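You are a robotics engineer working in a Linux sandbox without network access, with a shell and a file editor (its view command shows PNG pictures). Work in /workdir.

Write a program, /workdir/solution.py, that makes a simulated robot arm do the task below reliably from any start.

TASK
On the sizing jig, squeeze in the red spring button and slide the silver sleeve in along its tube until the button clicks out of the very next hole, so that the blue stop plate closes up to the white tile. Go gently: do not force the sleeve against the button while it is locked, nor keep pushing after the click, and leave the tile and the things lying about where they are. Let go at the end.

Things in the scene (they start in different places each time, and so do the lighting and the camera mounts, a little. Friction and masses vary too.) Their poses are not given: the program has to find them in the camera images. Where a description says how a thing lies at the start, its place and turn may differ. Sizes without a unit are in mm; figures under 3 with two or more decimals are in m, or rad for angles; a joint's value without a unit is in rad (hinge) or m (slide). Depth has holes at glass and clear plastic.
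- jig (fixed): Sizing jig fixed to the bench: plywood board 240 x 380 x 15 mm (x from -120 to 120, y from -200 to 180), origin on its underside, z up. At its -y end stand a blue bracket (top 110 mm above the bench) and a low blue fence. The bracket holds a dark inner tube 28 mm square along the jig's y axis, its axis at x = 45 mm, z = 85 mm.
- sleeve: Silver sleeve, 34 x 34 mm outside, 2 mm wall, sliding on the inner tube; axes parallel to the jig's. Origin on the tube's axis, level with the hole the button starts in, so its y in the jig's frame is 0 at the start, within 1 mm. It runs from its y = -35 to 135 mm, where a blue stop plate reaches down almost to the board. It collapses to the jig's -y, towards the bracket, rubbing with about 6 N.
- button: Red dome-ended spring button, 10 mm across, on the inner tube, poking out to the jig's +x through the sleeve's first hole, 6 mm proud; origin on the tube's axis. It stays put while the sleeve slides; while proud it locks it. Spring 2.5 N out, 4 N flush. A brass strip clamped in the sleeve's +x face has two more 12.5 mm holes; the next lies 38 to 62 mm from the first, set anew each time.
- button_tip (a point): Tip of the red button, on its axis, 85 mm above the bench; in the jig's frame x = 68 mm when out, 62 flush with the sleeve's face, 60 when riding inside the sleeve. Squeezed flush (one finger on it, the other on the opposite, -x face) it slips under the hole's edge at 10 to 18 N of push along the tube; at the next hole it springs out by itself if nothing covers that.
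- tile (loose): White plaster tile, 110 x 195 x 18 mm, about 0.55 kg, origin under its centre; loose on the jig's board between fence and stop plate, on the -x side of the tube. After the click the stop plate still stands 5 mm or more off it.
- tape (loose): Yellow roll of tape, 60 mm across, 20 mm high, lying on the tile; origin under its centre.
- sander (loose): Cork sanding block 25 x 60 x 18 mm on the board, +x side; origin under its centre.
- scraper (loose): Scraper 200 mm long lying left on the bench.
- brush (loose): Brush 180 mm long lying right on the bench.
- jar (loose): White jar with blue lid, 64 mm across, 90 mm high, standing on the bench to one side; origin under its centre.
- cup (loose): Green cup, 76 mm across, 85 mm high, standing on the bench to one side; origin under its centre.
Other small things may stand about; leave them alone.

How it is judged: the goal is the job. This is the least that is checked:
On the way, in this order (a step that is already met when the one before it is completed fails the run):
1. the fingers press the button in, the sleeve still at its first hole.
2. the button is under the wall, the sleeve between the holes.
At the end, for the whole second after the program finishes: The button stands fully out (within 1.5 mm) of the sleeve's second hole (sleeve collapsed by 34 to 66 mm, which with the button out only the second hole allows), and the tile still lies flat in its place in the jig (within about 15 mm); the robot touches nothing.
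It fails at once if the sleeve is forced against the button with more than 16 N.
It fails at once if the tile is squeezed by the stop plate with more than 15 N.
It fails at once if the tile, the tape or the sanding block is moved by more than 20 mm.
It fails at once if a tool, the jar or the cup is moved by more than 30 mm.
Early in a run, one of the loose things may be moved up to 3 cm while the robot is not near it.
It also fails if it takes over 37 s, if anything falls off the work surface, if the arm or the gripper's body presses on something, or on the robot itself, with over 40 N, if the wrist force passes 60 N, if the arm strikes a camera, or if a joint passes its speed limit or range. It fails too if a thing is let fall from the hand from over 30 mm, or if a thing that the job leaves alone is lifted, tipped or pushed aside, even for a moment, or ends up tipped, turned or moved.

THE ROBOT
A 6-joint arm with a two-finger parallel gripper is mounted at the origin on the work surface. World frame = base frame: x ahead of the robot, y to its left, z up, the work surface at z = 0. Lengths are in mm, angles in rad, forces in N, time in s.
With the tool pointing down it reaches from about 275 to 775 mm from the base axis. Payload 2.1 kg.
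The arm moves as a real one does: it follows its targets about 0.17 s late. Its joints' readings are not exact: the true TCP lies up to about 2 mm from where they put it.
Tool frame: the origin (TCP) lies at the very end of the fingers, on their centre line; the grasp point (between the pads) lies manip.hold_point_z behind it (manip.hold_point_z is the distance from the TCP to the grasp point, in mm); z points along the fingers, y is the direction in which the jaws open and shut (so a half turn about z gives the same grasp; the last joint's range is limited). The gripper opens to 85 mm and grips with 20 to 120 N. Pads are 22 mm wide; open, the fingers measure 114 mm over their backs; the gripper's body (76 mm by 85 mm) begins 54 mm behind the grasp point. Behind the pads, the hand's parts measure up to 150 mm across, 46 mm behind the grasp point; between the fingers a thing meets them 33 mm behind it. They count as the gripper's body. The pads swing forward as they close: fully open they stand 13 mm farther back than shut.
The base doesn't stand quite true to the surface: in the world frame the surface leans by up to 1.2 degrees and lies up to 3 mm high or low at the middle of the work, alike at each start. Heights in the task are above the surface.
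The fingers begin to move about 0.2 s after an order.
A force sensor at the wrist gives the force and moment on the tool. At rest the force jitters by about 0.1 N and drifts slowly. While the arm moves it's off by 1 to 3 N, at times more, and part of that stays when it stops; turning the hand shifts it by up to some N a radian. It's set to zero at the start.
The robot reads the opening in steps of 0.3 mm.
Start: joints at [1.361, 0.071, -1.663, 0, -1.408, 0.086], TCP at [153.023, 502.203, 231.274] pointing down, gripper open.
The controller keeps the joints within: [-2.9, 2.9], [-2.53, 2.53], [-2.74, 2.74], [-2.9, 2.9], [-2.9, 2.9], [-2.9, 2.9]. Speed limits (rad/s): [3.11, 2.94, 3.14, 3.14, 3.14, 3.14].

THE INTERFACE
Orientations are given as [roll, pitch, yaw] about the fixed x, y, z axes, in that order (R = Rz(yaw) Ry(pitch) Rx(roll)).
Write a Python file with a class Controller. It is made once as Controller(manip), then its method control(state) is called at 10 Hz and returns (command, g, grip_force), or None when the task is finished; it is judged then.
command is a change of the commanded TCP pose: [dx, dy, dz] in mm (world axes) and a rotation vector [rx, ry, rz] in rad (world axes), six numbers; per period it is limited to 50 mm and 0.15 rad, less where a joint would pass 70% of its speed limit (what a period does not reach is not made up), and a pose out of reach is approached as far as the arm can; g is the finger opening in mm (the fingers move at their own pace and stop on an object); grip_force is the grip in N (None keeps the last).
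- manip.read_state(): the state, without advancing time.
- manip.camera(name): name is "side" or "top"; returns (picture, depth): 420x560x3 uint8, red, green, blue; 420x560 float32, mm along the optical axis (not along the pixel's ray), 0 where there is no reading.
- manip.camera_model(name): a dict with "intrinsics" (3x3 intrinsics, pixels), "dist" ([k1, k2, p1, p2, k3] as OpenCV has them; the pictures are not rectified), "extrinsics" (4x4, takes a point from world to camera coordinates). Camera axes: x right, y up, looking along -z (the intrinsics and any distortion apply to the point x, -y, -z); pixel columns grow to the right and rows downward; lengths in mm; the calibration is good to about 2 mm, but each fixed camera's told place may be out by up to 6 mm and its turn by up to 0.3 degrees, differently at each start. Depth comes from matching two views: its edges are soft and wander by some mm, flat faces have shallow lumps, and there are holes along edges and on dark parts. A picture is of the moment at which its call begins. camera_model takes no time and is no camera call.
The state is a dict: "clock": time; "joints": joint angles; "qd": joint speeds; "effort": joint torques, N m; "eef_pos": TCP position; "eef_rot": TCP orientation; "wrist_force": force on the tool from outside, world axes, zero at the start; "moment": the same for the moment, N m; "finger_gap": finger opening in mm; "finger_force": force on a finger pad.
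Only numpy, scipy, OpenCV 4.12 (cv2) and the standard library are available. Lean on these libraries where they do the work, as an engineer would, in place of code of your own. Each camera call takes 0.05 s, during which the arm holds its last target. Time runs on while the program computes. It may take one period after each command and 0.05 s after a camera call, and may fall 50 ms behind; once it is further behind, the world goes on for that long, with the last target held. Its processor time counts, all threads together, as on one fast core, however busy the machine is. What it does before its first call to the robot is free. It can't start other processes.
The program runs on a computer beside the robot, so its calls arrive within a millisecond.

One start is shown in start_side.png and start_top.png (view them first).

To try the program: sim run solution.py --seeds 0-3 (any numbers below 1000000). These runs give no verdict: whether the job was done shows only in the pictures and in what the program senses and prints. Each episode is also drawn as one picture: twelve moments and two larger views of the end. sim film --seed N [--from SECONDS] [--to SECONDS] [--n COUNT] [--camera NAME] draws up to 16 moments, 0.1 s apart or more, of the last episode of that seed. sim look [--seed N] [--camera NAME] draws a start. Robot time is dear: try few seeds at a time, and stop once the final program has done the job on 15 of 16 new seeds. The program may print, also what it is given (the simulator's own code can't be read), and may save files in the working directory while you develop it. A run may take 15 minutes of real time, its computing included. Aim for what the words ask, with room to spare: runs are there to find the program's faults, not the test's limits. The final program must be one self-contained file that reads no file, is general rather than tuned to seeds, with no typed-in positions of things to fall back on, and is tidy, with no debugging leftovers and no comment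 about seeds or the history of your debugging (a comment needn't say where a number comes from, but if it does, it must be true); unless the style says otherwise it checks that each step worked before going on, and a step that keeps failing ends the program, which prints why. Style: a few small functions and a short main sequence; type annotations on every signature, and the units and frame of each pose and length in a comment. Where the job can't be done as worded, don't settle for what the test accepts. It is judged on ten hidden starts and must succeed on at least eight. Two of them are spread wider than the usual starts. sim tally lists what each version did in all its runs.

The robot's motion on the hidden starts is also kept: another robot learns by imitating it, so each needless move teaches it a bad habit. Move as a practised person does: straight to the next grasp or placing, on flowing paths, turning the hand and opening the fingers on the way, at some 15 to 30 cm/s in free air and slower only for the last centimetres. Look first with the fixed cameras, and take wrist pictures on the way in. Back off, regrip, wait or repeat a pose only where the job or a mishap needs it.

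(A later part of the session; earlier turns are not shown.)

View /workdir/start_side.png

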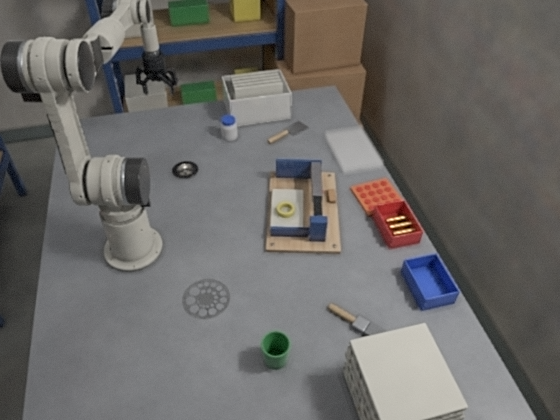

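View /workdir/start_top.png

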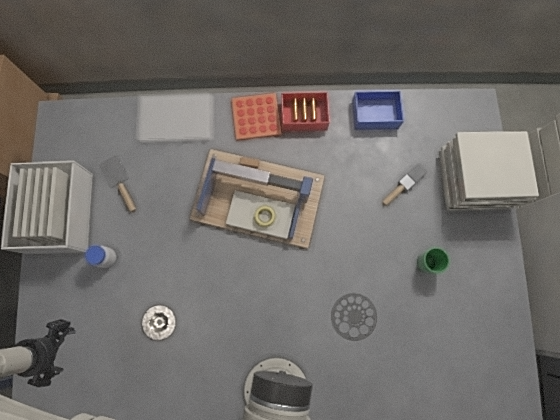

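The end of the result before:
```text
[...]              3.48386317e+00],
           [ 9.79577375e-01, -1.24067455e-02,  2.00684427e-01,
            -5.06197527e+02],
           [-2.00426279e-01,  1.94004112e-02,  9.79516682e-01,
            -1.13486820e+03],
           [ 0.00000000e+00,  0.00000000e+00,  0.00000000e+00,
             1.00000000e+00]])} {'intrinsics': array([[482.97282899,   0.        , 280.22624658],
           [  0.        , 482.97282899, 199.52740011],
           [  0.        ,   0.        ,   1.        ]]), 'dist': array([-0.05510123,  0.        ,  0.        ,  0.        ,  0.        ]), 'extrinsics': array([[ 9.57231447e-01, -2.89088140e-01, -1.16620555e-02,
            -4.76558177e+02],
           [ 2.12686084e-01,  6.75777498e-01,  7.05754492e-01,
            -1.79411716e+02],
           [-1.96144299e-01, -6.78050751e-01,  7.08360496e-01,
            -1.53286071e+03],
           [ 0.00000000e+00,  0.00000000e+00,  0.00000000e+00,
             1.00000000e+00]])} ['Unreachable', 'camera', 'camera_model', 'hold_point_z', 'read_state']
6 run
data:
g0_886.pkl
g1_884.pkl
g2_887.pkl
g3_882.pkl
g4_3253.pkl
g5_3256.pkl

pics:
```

```bash
cd /workdir; cat > v.py <<'E'
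import pickle,glob,numpy as np,cv2
rows=[]
for f in sorted(glob.glob('data/g*')):
    d=pickle.load(open(f,'rb'))
    r=[]
    for c in('top','side'):
        m=d[c+'_m'];E=m['extrinsics'];p=E@[540,20,50,1];K=m['intrinsics']
        u=int(K[0,0]*p[0]/-p[2]+K[0,2]);v=int(K[1,1]*p[1]/p[2]+K[1,2])
        im=d[c][0][0][v-60:v+60,u-90:u+90,::-1]; z=d[c][0][1][v-60:v+60,u-90:u+90]
        r.append(cv2.resize(im,None,fx=4,fy=4,interpolation=cv2.INTER_CUBIC))
        if c=='top':
            zz=cv2.applyColorMap(np.clip((z-1080)/200*255,0,255).astype('u1'),cv2.COLORMAP_TURBO)
            r.append(cv2.resize(zz,None,fx=4,fy=4,interpolation=0))
        print(f,c,np.linalg.inv(E)[:3,3].round(), np.std([x[1][v-10:v+10,u-10:u+10] for x in d[c]],0).mean(),np.std([x[0][v-10:v+10,u-10:u+10] for x in d[c]],0).mean())
    rows.append(np.hstack(r))
cv2.imwrite('a.png',np.vstack(rows[:3]));cv2.imwrite('b.png',np.vstack(rows[3:]))
E
python3 v.py
```

View /workdir/a.png

View /workdir/b.png

```text
data/g0_886.pkl top [ 275.   -2. 1202.] 11.284595 1.9563364562193886
data/g0_886.pkl side [  212. -1068.  1188.] 18.155851 1.8122060465867373
data/g1_884.pkl top [ 282.    8. 1229.] 19.44878 2.026808007287397
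data/g1_884.pkl side [  192. -1044.  1188.] 20.956594 1.3455374999843392
data/g2_887.pkl top [ 268.   24. 1230.] 22.176176 1.7420926604410782
data/g2_887.pkl side [  208. -1050.  1225.] 54.847374 1.0897079777736758
data/g3_882.pkl top [ 257.    8. 1223.] 11.61122 1.780975891885341
data/g3_882.pkl side [  211. -1053.  1203.] 18.093464 1.131319144151554
data/g4_3253.pkl top [ 259.   -4. 1224.] 10.628103 1.816362009690995
data/g4_3253.pkl side [  227. -1082.  1217.] 25.390415 1.5254194216538444
data/g5_3256.pkl top [ 268.   19. 1213.] 34.731113 1.8815119154276654
data/g5_3256.pkl side [  194. -1056.  1207.] 36.553772 1.3873171585350985
```

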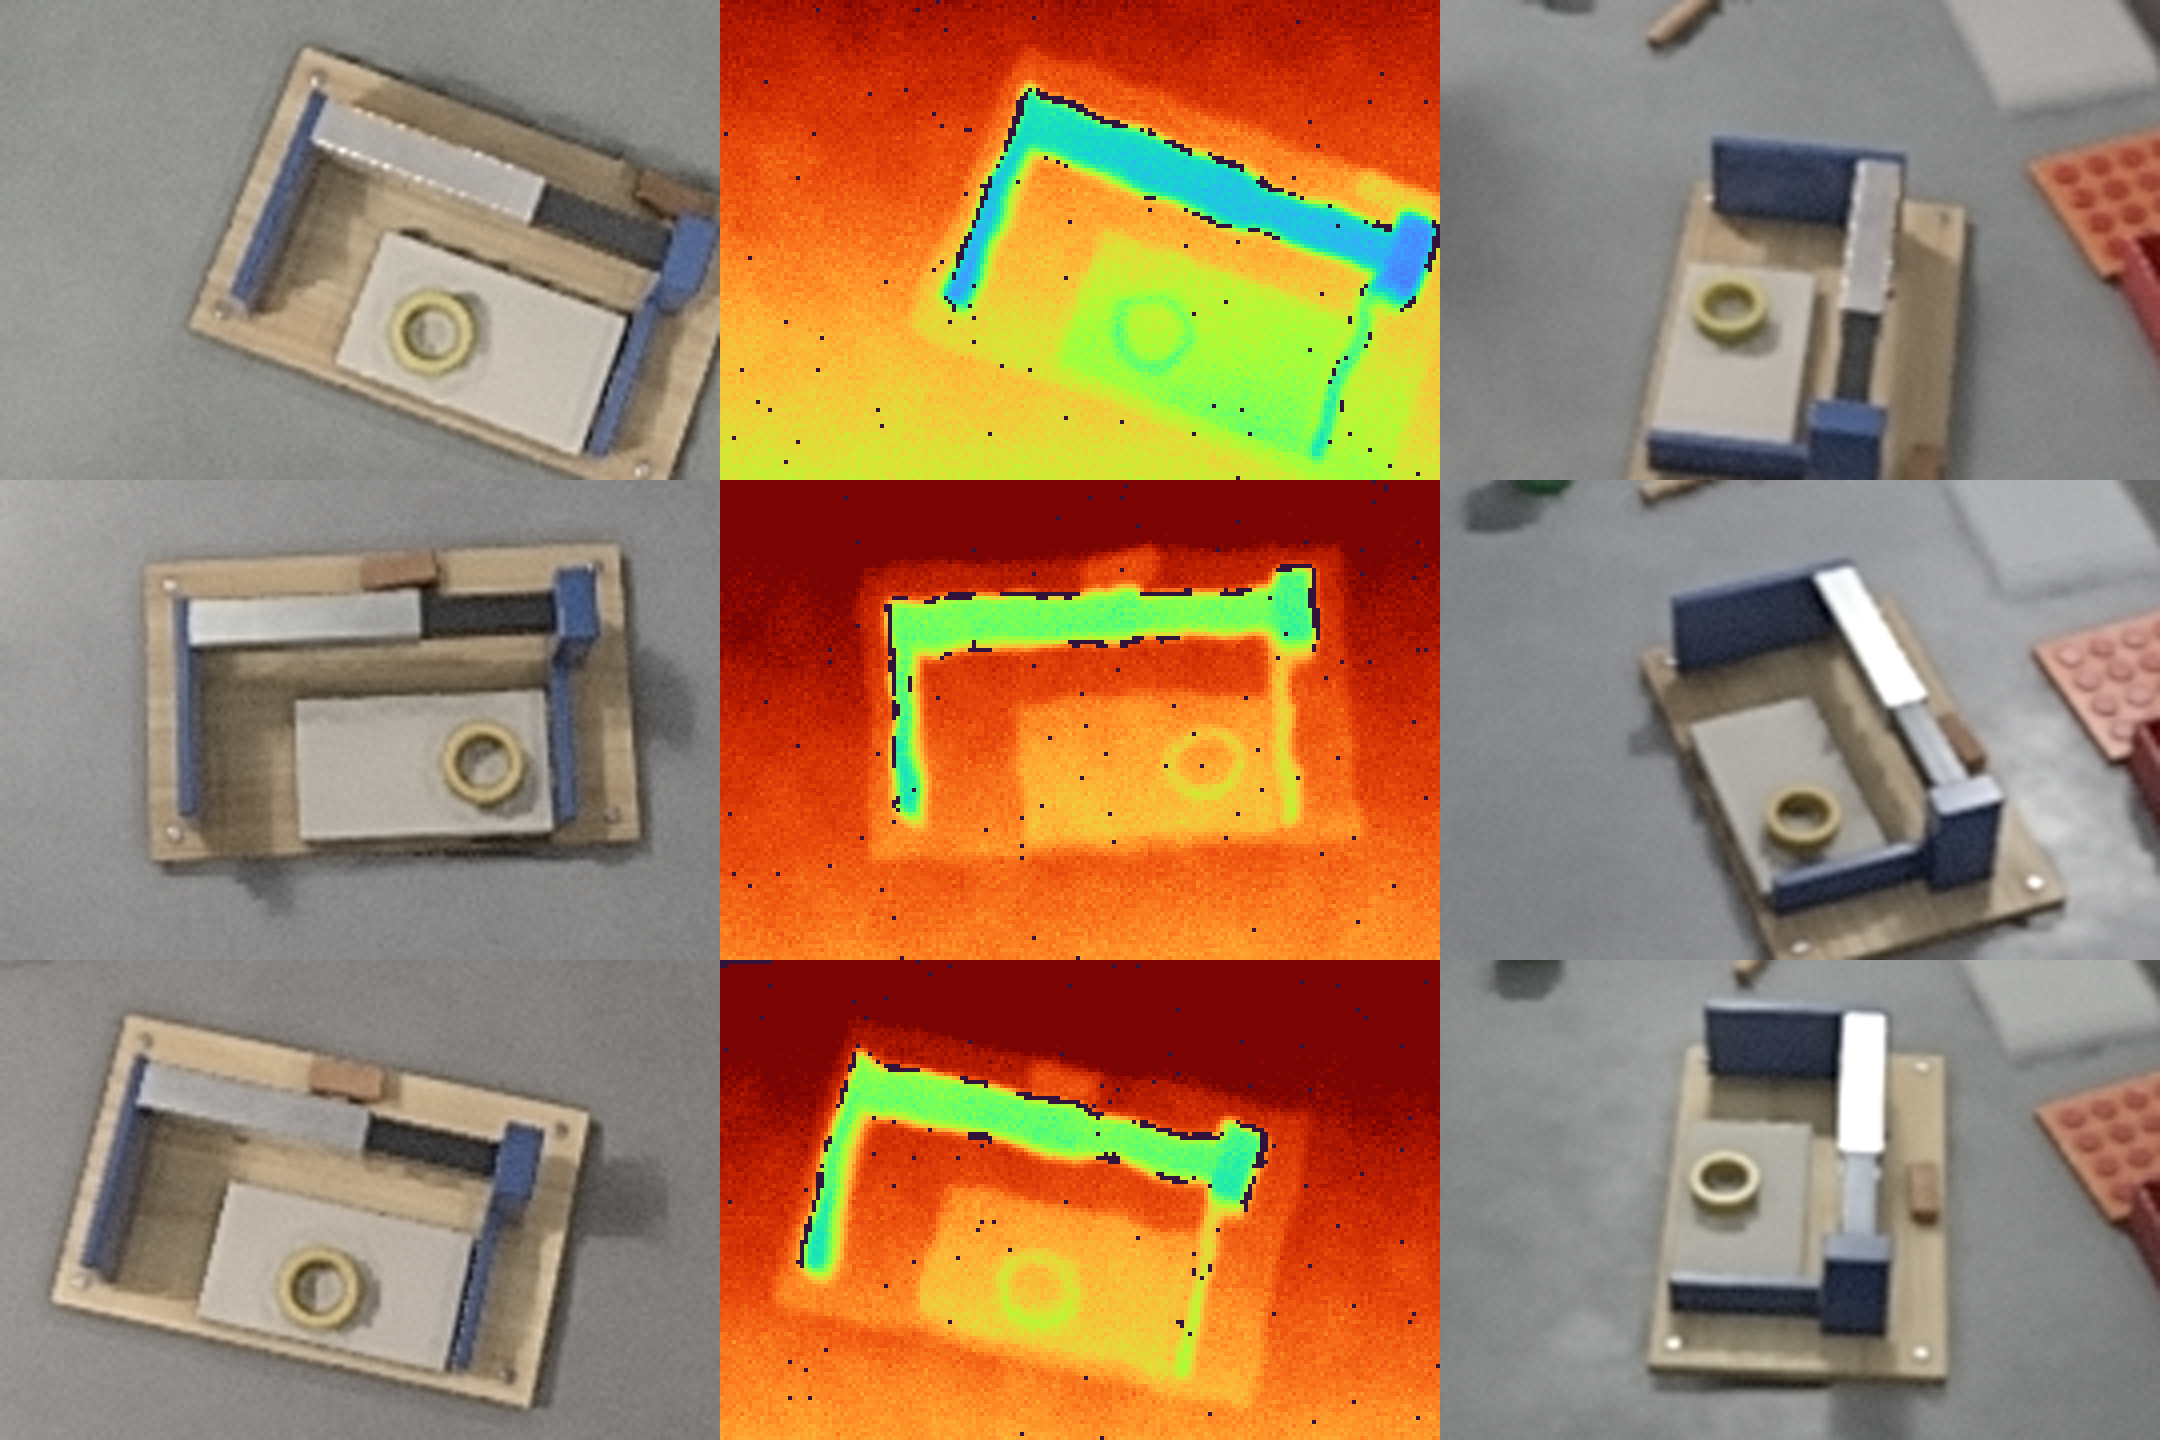

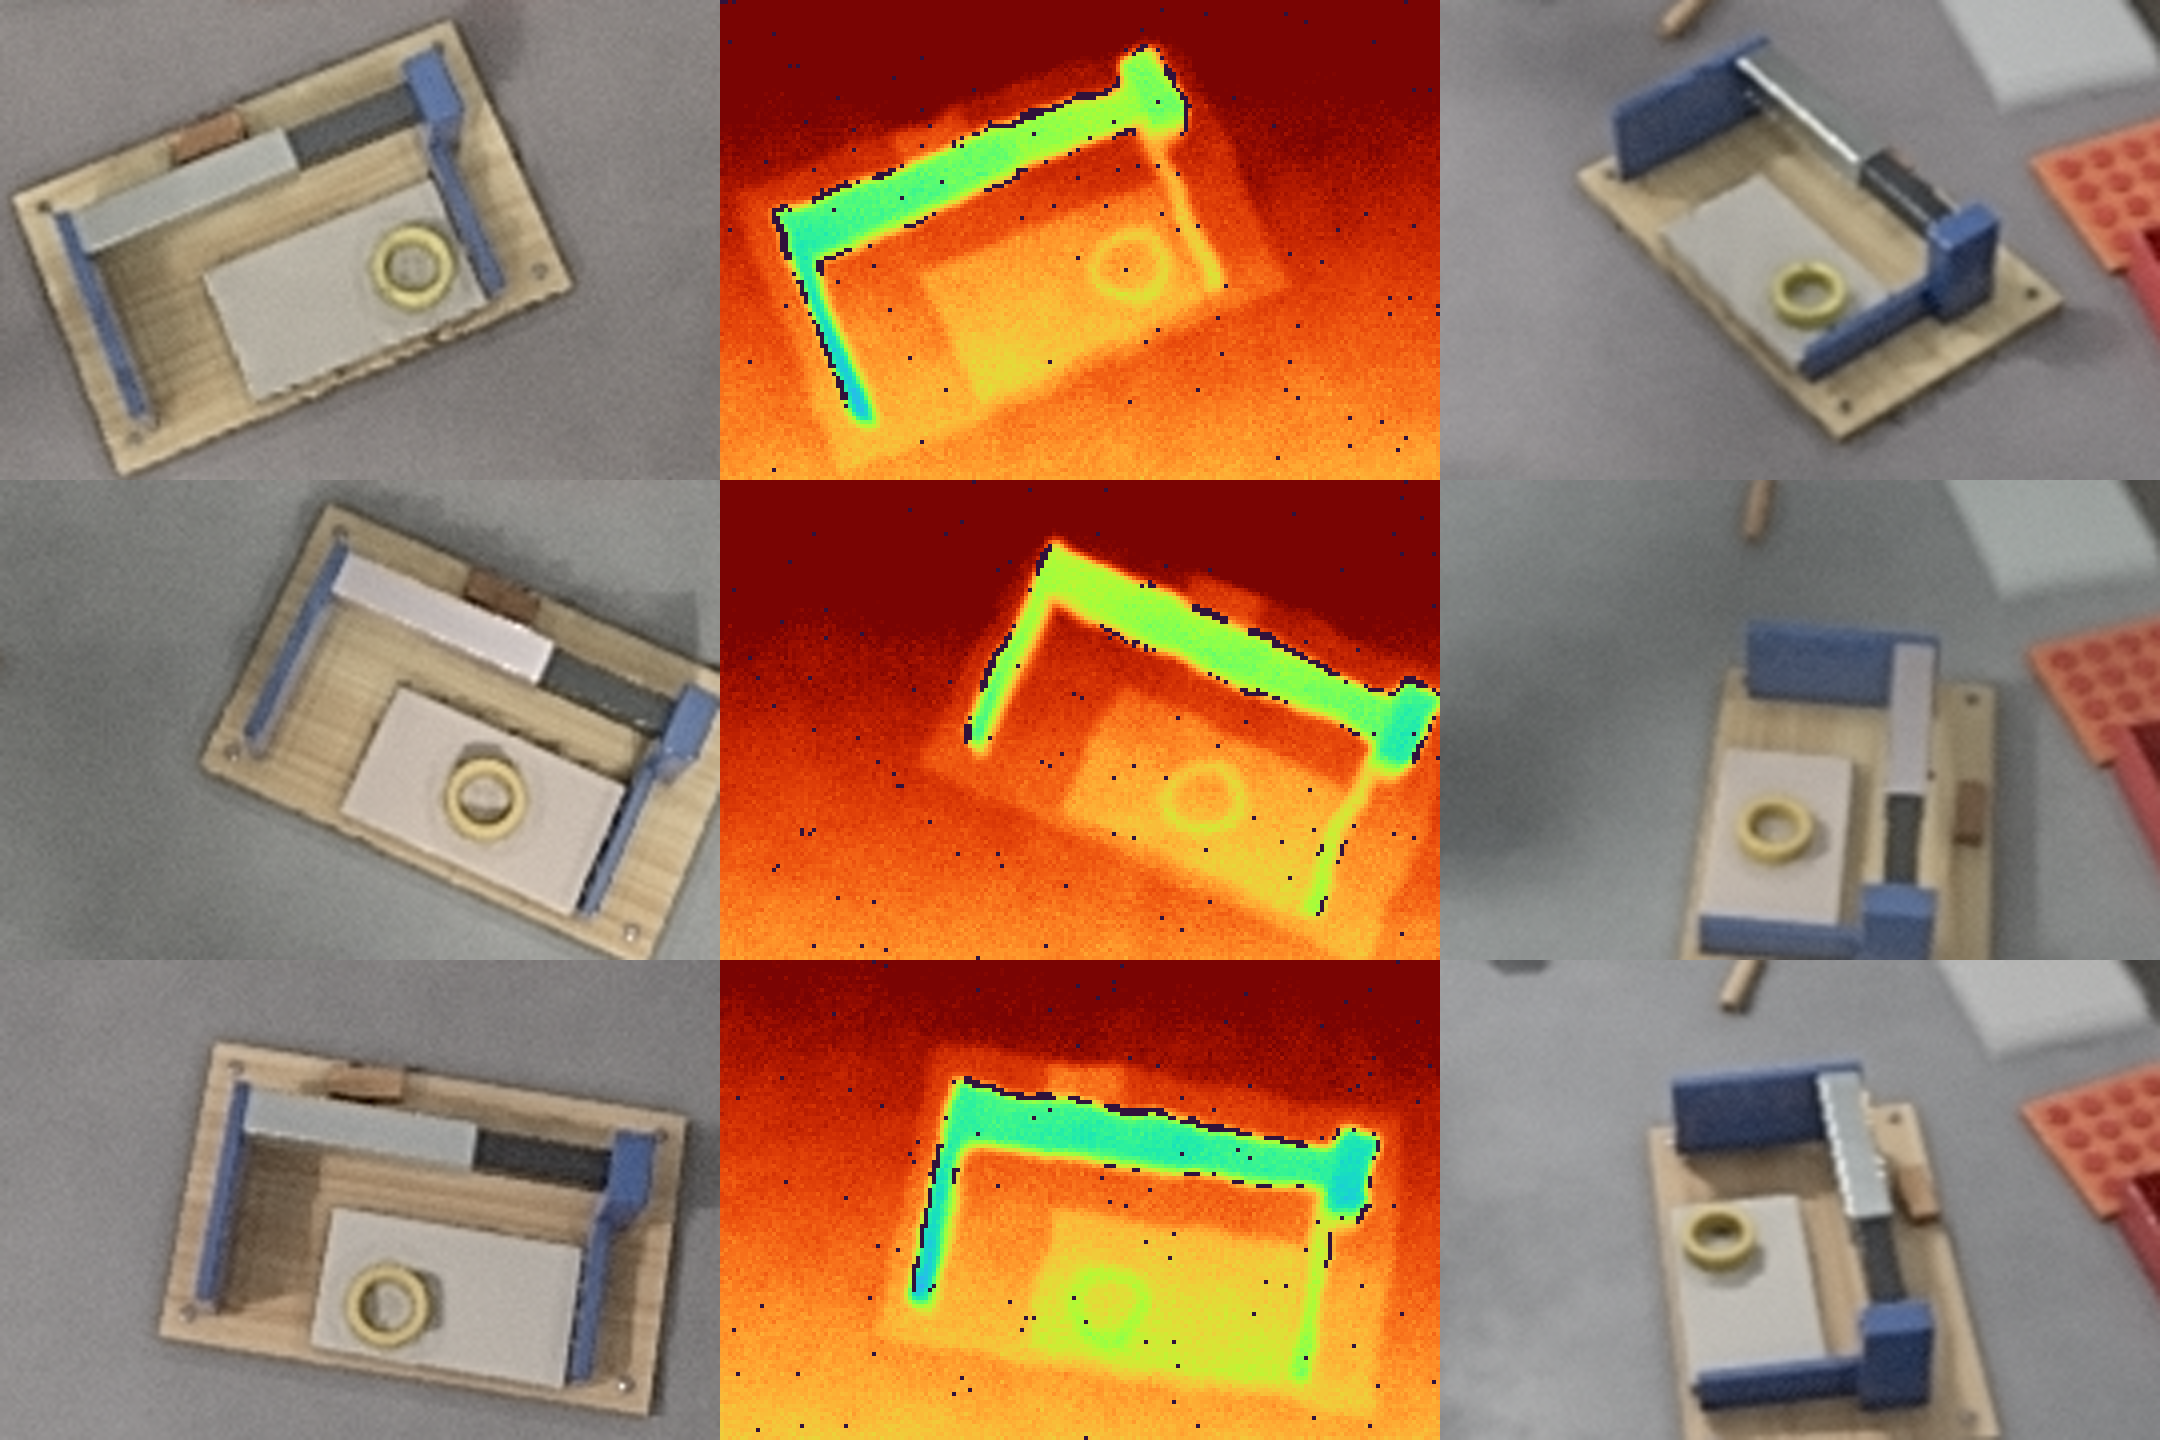

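```bash
cd /workdir; cat > p.py <<'E'
import pickle,glob,numpy as np,cv2,time
from scipy.optimize import least_squares
def cloud(z,m):
    v,u=np.mgrid[:420,:560]
    n=cv2.undistortPoints(np.stack([u,v],-1).reshape(-1,1,2).astype('f4'),m['intrinsics'],m['dist']).reshape(-1,2)
    z=z.ravel();P=np.c_[n[:,0]*z,-n[:,1]*z,-z][z>0]
    T=np.linalg.inv(m['extrinsics']);return P@T[:3,:3].T+T[:3,3]
def plane(P):
    Q=P[(abs(P[:,2])<25)&(np.hypot(P[:,0]-450,P[:,1])<450)&(P[:,0]<760)][::10]
    A=np.c_[Q[:,0]-500,Q[:,1],np.ones(len(Q))]
    r=least_squares(lambda c:A@c-Q[:,2],np.zeros(3),loss='cauchy',f_scale=2)
    return r.x,np.median(abs(r.fun))
if __name__=='__main__':
  ims=[]
  for f in sorted(glob.glob('data/g*')):
    d=pickle.load(open(f,'rb'));r=[]
    for c in('top','side'):
        P=cloud(np.median([x[1] for x in d[c]],0),d[c+'_m']);pl,s=plane(P)
        print(f,c,np.degrees(pl[:2]).round(2),pl[2].round(1),s.round(2))
        h=P[:,2]-np.c_[P[:,0]-500,P[:,1],np.ones(len(P))]@pl
        H=np.full((250,350),-10.);i=((850-P[:,0])/4).astype(int);j=((700-P[:,1])/4).astype(int);k=(i>=0)&(i<250)&(j>=0)&(j<350)
        np.maximum.at(H,(i[k],j[k]),h[k])
        r.append(cv2.applyColorMap(np.clip((H+10)*2,0,255).astype('u1'),cv2.COLORMAP_TURBO))
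    ims.append(np.vstack(r))
  cv2.imwrite('a.png',np.vstack([np.hstack(ims[:3]),np.hstack(ims[3:])]))
E
python3 p.py
```

View /workdir/a.png

```text
data/g0_886.pkl top [0.37 0.04] 0.8 1.26
data/g0_886.pkl side [-0.02  0.17] -6.7 1.95
data/g1_884.pkl top [ 0.38 -0.23] -1.6 1.34
data/g1_884.pkl side [ 0.47 -0.21] -6.4 1.89
data/g2_887.pkl top [ 0.54 -0.01] 2.3 1.35
data/g2_887.pkl side [0.68 0.19] 2.6 1.89
data/g3_882.pkl top [0.28 0.22] -0.8 1.31
data/g3_882.pkl side [ 0.26 -0.01] -2.9 1.88
data/g4_3253.pkl top [0.39 0.06] -6.1 1.37
data/g4_3253.pkl side [0.23 0.15] -5.2 2.29
data/g5_3256.pkl top [0.37 0.02] -3.5 1.31
data/g5_3256.pkl side [0.35 0.06] 6.5 2.01
```

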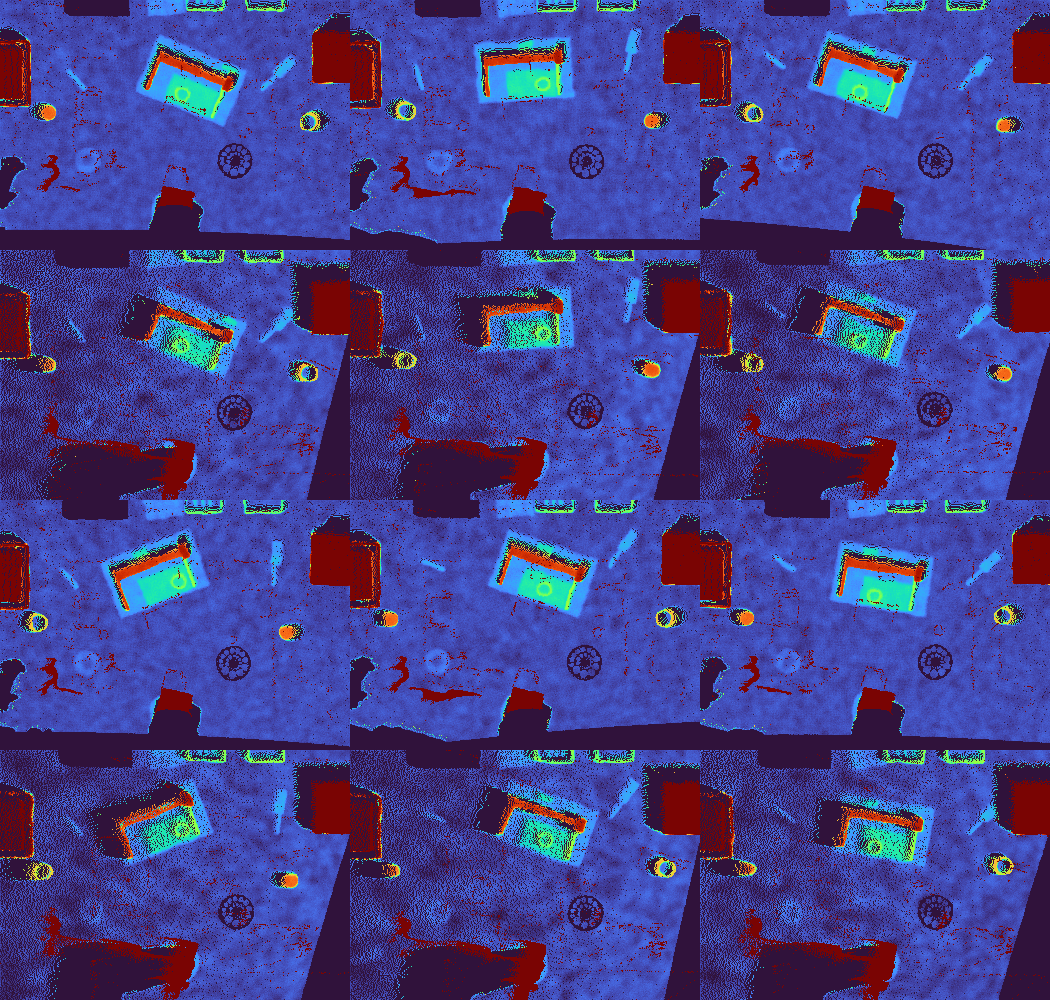

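```bash
cd /workdir; cat > q.py <<'E'
from p import *
from scipy.spatial.transform import Rotation as Rot
def proj(P,m):
    c=(P@m['extrinsics'][:3,:3].T+m['extrinsics'][:3,3])*[1,-1,-1]
    return cv2.projectPoints(c.reshape(-1,3),np.zeros(3),np.zeros(3),m['intrinsics'],m['dist'])[0].reshape(*P.shape[:-1],2)
BOX=[(-120,120,-200,180,15),(28,62,-150,135,102),(-95,62,135,145,102),(15,75,-180,-150,110)]
def coarse(P,pl):
    C=5;h=P[:,2]-np.c_[P[:,0]-500,P[:,1],np.ones(len(P))]@pl
    H=np.zeros((200,240),'f4');i=((P[:,0]-50)/C).astype(int);j=((P[:,1]+600)/C).astype(int);k=(i>=0)&(i<200)&(j>=0)&(j<240)&(h<130)
    np.maximum.at(H,(i[k],j[k]),h[k])
    g=(np.mgrid[:97,:97]-48)*C;best=[]
    for a in np.radians(np.arange(-180,180,5)):
        x=np.cos(a)*g[0]+np.sin(a)*g[1];y=-np.sin(a)*g[0]+np.cos(a)*g[1];T=np.zeros((97,97),'f4')
        for x0,x1,y0,y1,z in BOX:T[(x>=x0)&(x<=x1)&(y>=y0)&(y<=y1)]=z
        _,s,_,(j,i)=cv2.minMaxLoc(cv2.matchTemplate(H,T,cv2.TM_CCOEFF_NORMED))
        best.append((s,50+(i+48.5)*C,-600+(j+48.5)*C,a))
    return max(best)
def ortho(im,m,pose,pl,z):
    x,y=np.meshgrid(np.arange(140,-140,-.5),np.arange(210,-230,-.5),indexing='ij')
    P=np.stack([x,y,0*x+z],-1)@Rot.from_euler('z',pose[2]).as_matrix().T+[pose[0],pose[1],0]
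    P[...,2]+=(P[...,0]-500)*pl[0]+P[...,1]*pl[1]+pl[2]
    uv=proj(P,m).astype('f4');return cv2.remap(im,uv[...,0],uv[...,1],cv2.INTER_CUBIC)
if __name__=='__main__':
  ims=[]
  for f in sorted(glob.glob('data/g*'))[:3]:
    d=pickle.load(open(f,'rb'));r=[]
    c='top';P=cloud(d[c][0][1],d[c+'_m']);pl,s=plane(P);t=time.process_time();b=coarse(P,pl);print(b,time.process_time()-t)
    im=np.mean([x[0] for x in d[c]],0).astype('u1')[...,::-1].copy()
    ims.append(np.hstack([ortho(im,d[c+'_m'],b[1:],pl,z) for z in (15,102)]))
  cv2.imwrite('a.png',np.vstack(ims))
E
python3 q.py
```

View /workdir/a.png

```text
(0.8341646790504456, 527.5, -52.5, np.float64(-0.3490658503988659)) 0.459857003
(0.8148193359375, 567.5, 17.5, np.float64(0.08726646259971647)) 0.39907921800000024
(0.8236383199691772, 552.5, 62.5, np.float64(-0.3490658503988659)) 0.46602819399999973
```

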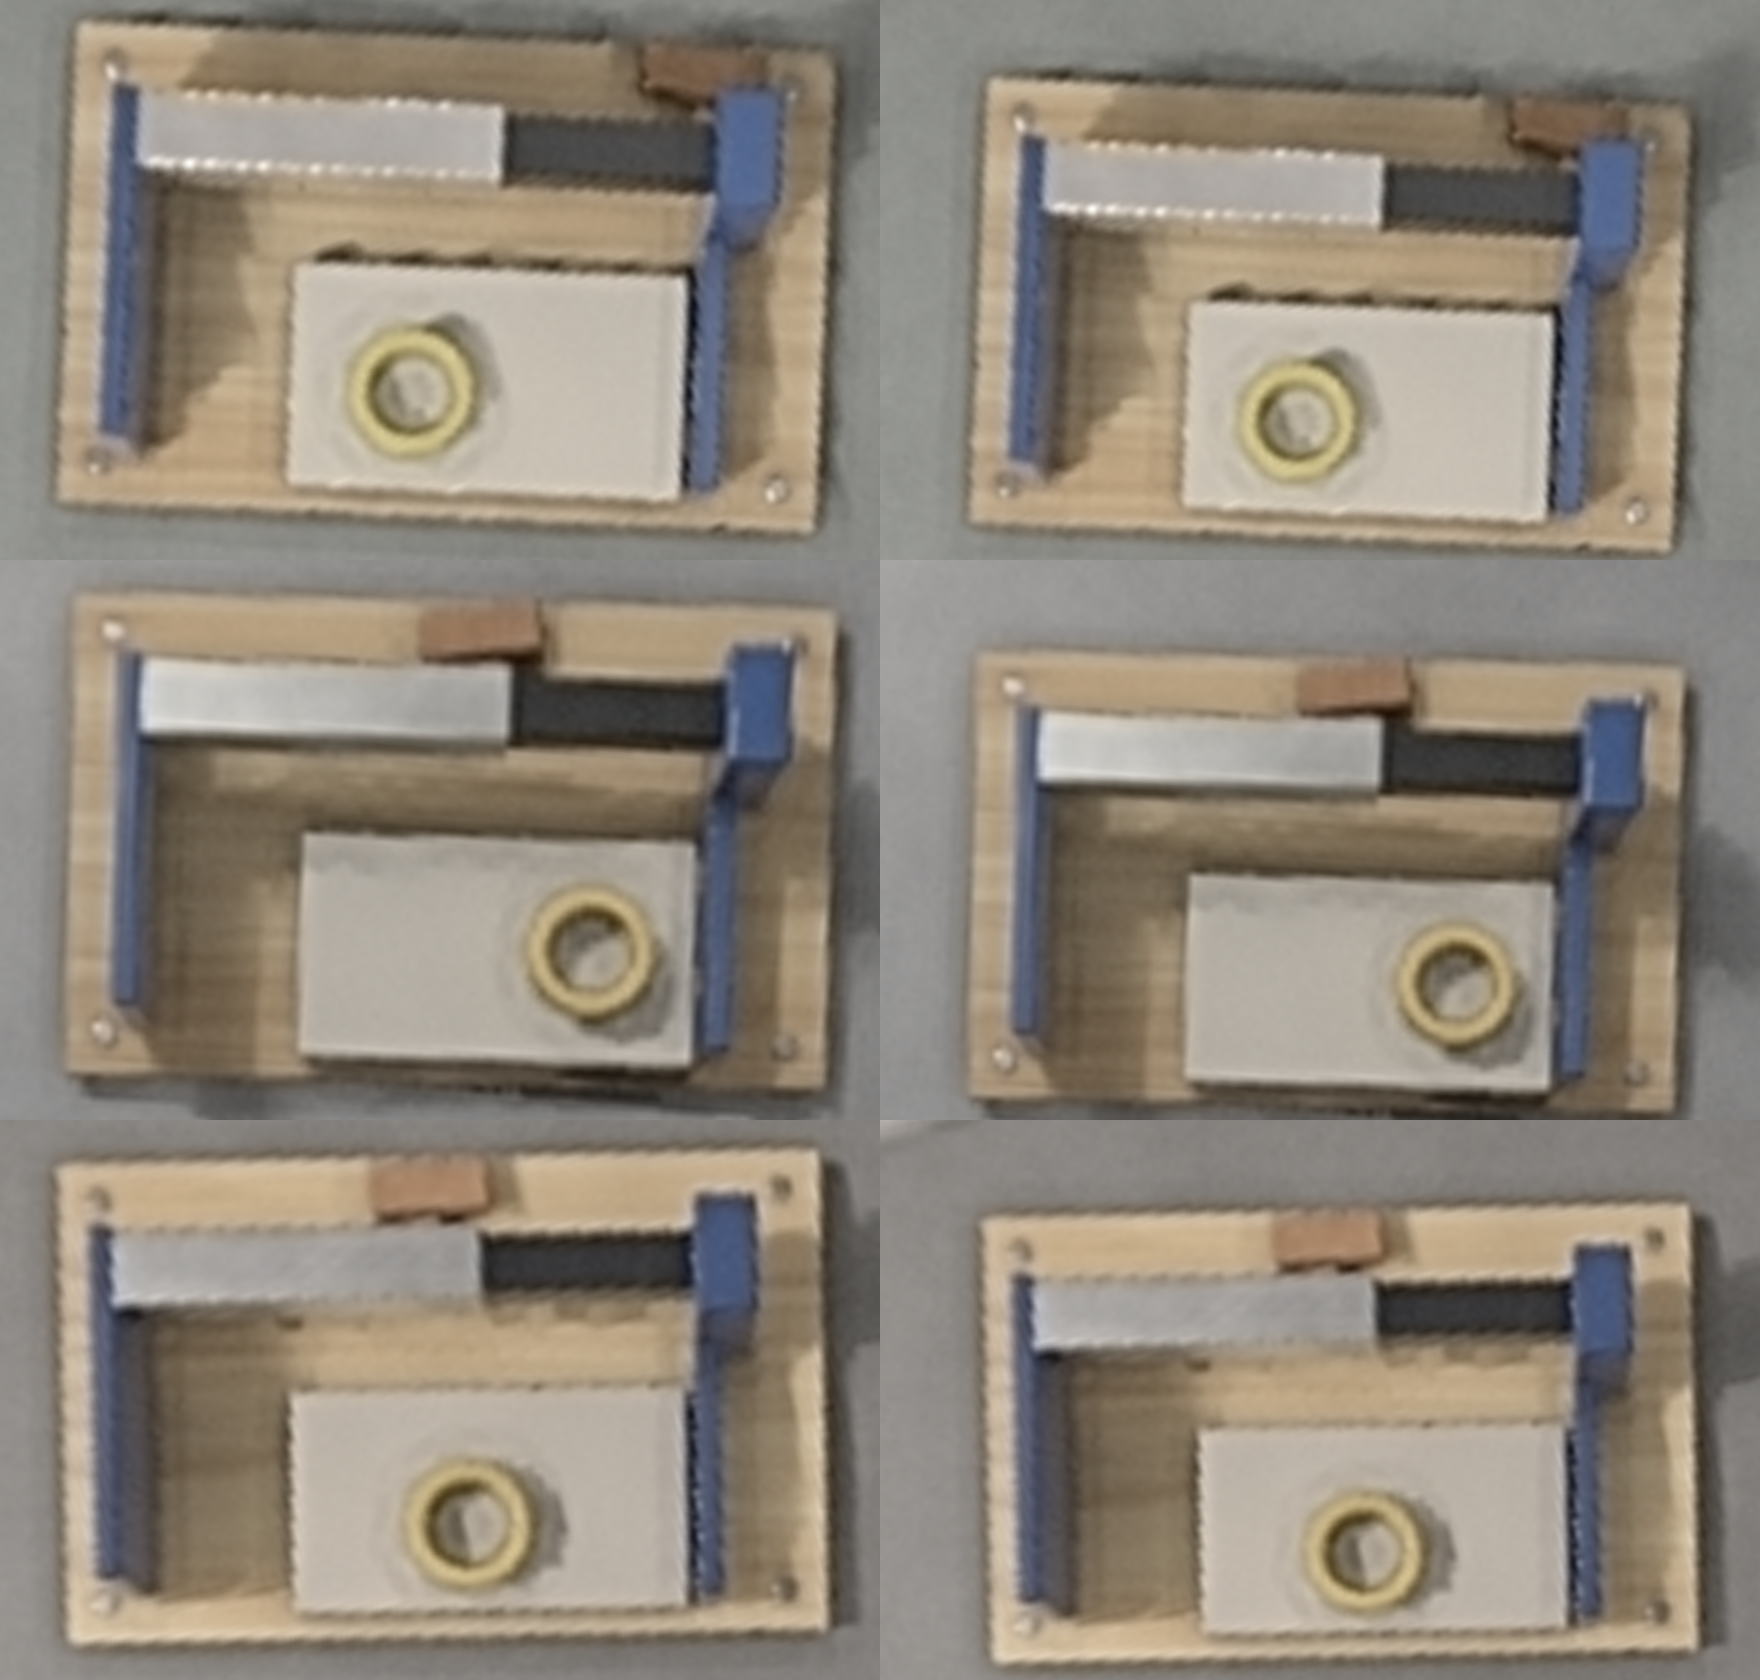

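```bash
cd /workdir; cat > r.py <<'E'
from q import *
from scipy.ndimage import map_coordinates, gaussian_filter1d
def frame(pose,pl):
    z=np.array([-pl[0],-pl[1],1]);z/=np.linalg.norm(z);y=np.cross(z,[np.cos(pose[2]),np.sin(pose[2]),0]);y/=np.linalg.norm(y)
    return np.c_[np.cross(y,z),y,z],np.array([pose[0],pose[1],pl@[pose[0]-500,pose[1],1]])
def refine(im,m,pose,pl):
    f=cv2.GaussianBlur(im.astype('f4'),(0,0),.7);w=(f[...,0]-f[...,2])/(f.sum(2)+30)
    C=np.array([[120,-200],[120,180],[-120,180],[-120,-200]]);s=np.linspace(.06,.94,40)[:,None]
    p=np.vstack([a+(b-a)*s for a,b in zip(C,np.roll(C,-1,0))]);n=np.repeat([[1,0,0],[0,1,0],[-1,0,0],[0,-1,0]],40,0)
    eye=np.linalg.inv(m['extrinsics'])[:3,3];pose=np.array(pose)
    for reach in(20,8,8):
        R,t=frame(pose,pl);e=(eye-t)@R
        P=np.c_[p,np.where(((e[:2]-p)*n[:,:2]).sum(1)>0,0,15)]
        o=np.arange(-reach,reach+.01,.25)
        uv=proj((P[:,None]+o[:,None]*n[:,None])@R.T+t,m)
        g=gaussian_filter1d(map_coordinates(w,[uv[...,1],uv[...,0]],order=1),4,axis=1,order=1)
        off=o[g.argmin(1)];A=np.c_[n[:,:2],p[:,0]*n[:,1]-p[:,1]*n[:,0],np.ones(len(p))]
        r=least_squares(lambda x:A@x-off,np.zeros(4),loss='cauchy',f_scale=1.)
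        pose+=[*(R[:2,:2]@r.x[:2]),r.x[2]]
    return pose,r.x[3],np.mean(abs(r.fun)<2),np.median(r.fun.reshape(4,-1),1).round(1)
if __name__=='__main__':
  ims=[]
  for f in sorted(glob.glob('data/g*')):
    d=pickle.load(open(f,'rb'));r=[]
    for c in('top','side'):
      for k in (0,1):
        P=cloud(d[c][k][1],d[c+'_m']);pl,s=plane(P)
        if c=='top' and k==0:b=coarse(P,pl)
        po,*x=refine(d[c][k][0],d[c+'_m'],b[1:],pl);R,t=frame(po,pl)
        print(f[5:7],c,(R@[45,0,85]+t).round(1),np.degrees(po[2]).round(2),np.round(x[:2],2),x[2])
      im=np.mean([x[0] for x in d[c]],0).astype('u1')[...,::-1].copy()
      o=ortho(im,d[c+'_m'],po,pl,102);cv2.rectangle(o,(150,156),(490,224),(0,0,255));r.append(o[80:320])
    ims.append(np.hstack(r))
  cv2.imwrite('a.png',np.vstack(ims))
E
python3 r.py
```

View /workdir/a.png

```text
g0 top [570.1 -73.7  86.4] -22.39 [3.93 0.99] [ 0.2 -0.2  0.2 -0.1]
g0 top [570.1 -73.7  86.3] -22.4 [3.93 0.99] [ 0.3 -0.2  0.2 -0.1]
g0 side [566.  -65.4  78. ] -22.44 [4.92 0.78] [ 0.2  0.7  0.2 -0.1]
g0 side [566.  -65.3  78.1] -22.4 [4.98 0.84] [ 0.3  0.1  0.2 -0.2]
g1 top [612.8  15.   84.2] 3.72 [3.63 0.89] [ 0.6 -0.1  0.6 -0.3]
g1 top [612.8  15.1  84.2] 3.71 [3.74 0.87] [ 0.9 -0.5  0.9 -0.5]
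g1 side [613.7  18.2  79.7] 3.7 [0.99 0.67] [-0.1  1.3 -0.2  0.1]
g1 side [614.   18.5  79.3] 3.68 [0.97 0.66] [-0.1  1.2  0.   0. ]
g2 top [595.7  45.2  88.3] -18.84 [5.05 0.95] [ 0.8 -0.5  0.5 -0.5]
g2 top [595.8  45.2  88.4] -18.86 [5.06 0.95] [ 1.1 -0.4  0.5 -0.5]
g2 side [599.7  51.7  88.8] -18.66 [4.31 0.7 ] [ 0.1  3.7  0.1 -0.2]
g2 side [599.9  52.   89.2] -18.69 [4.33 0.72] [ 0.1  2.6  0.1 -0.3]
g3 top [592.8 104.4  85.1] 20.6 [4.42 0.96] [ 0.2 -0.3  0.4 -0.3]
g3 top [592.9 104.4  85.1] 20.6 [4.4  0.96] [ 0.2 -0.4  0.4 -0.3]
g3 side [601.2  99.1  82.8] 20.24 [6.49 0.78] [ 2.1  1.   0.1 -0. ]
g3 side [600.9  98.8  82.7] 20.23 [6.17 0.79] [ 2.   0.5  0.1 -0. ]
g4 top [600.9 -79.5  79.7] -19.46 [3.82 0.96] [ 0.1  0.1 -0.1  0.1]
g4 top [601.  -79.5  79.5] -19.46 [3.82 0.96] [0.1 0.1 0.1 0.1]
g4 side [600.7 -75.7  79.7] -19.1 [4.8  0.79] [ 0.   5.6  0.1 -0.2]
g4 side [600.2 -76.4  80.6] -19.14 [4.71 0.79] [ 0.1  5.9 -0.  -0. ]
g5 top [579.4 -27.5  82.1] -9.99 [3.85 0.97] [ 0.6 -0.4  0.3 -0.4]
g5 top [579.4 -27.5  82.1] -9.97 [3.84 0.98] [ 0.6 -0.4  0.4 -0.4]
g5 side [576.5 -23.6  92.2] -9.63 [3.53 0.77] [0.2 1.  0.  0.1]
g5 side [576.6 -24.   92.1] -9.71 [3.54 0.75] [ 0.1  2.   0.  -0. ]
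```

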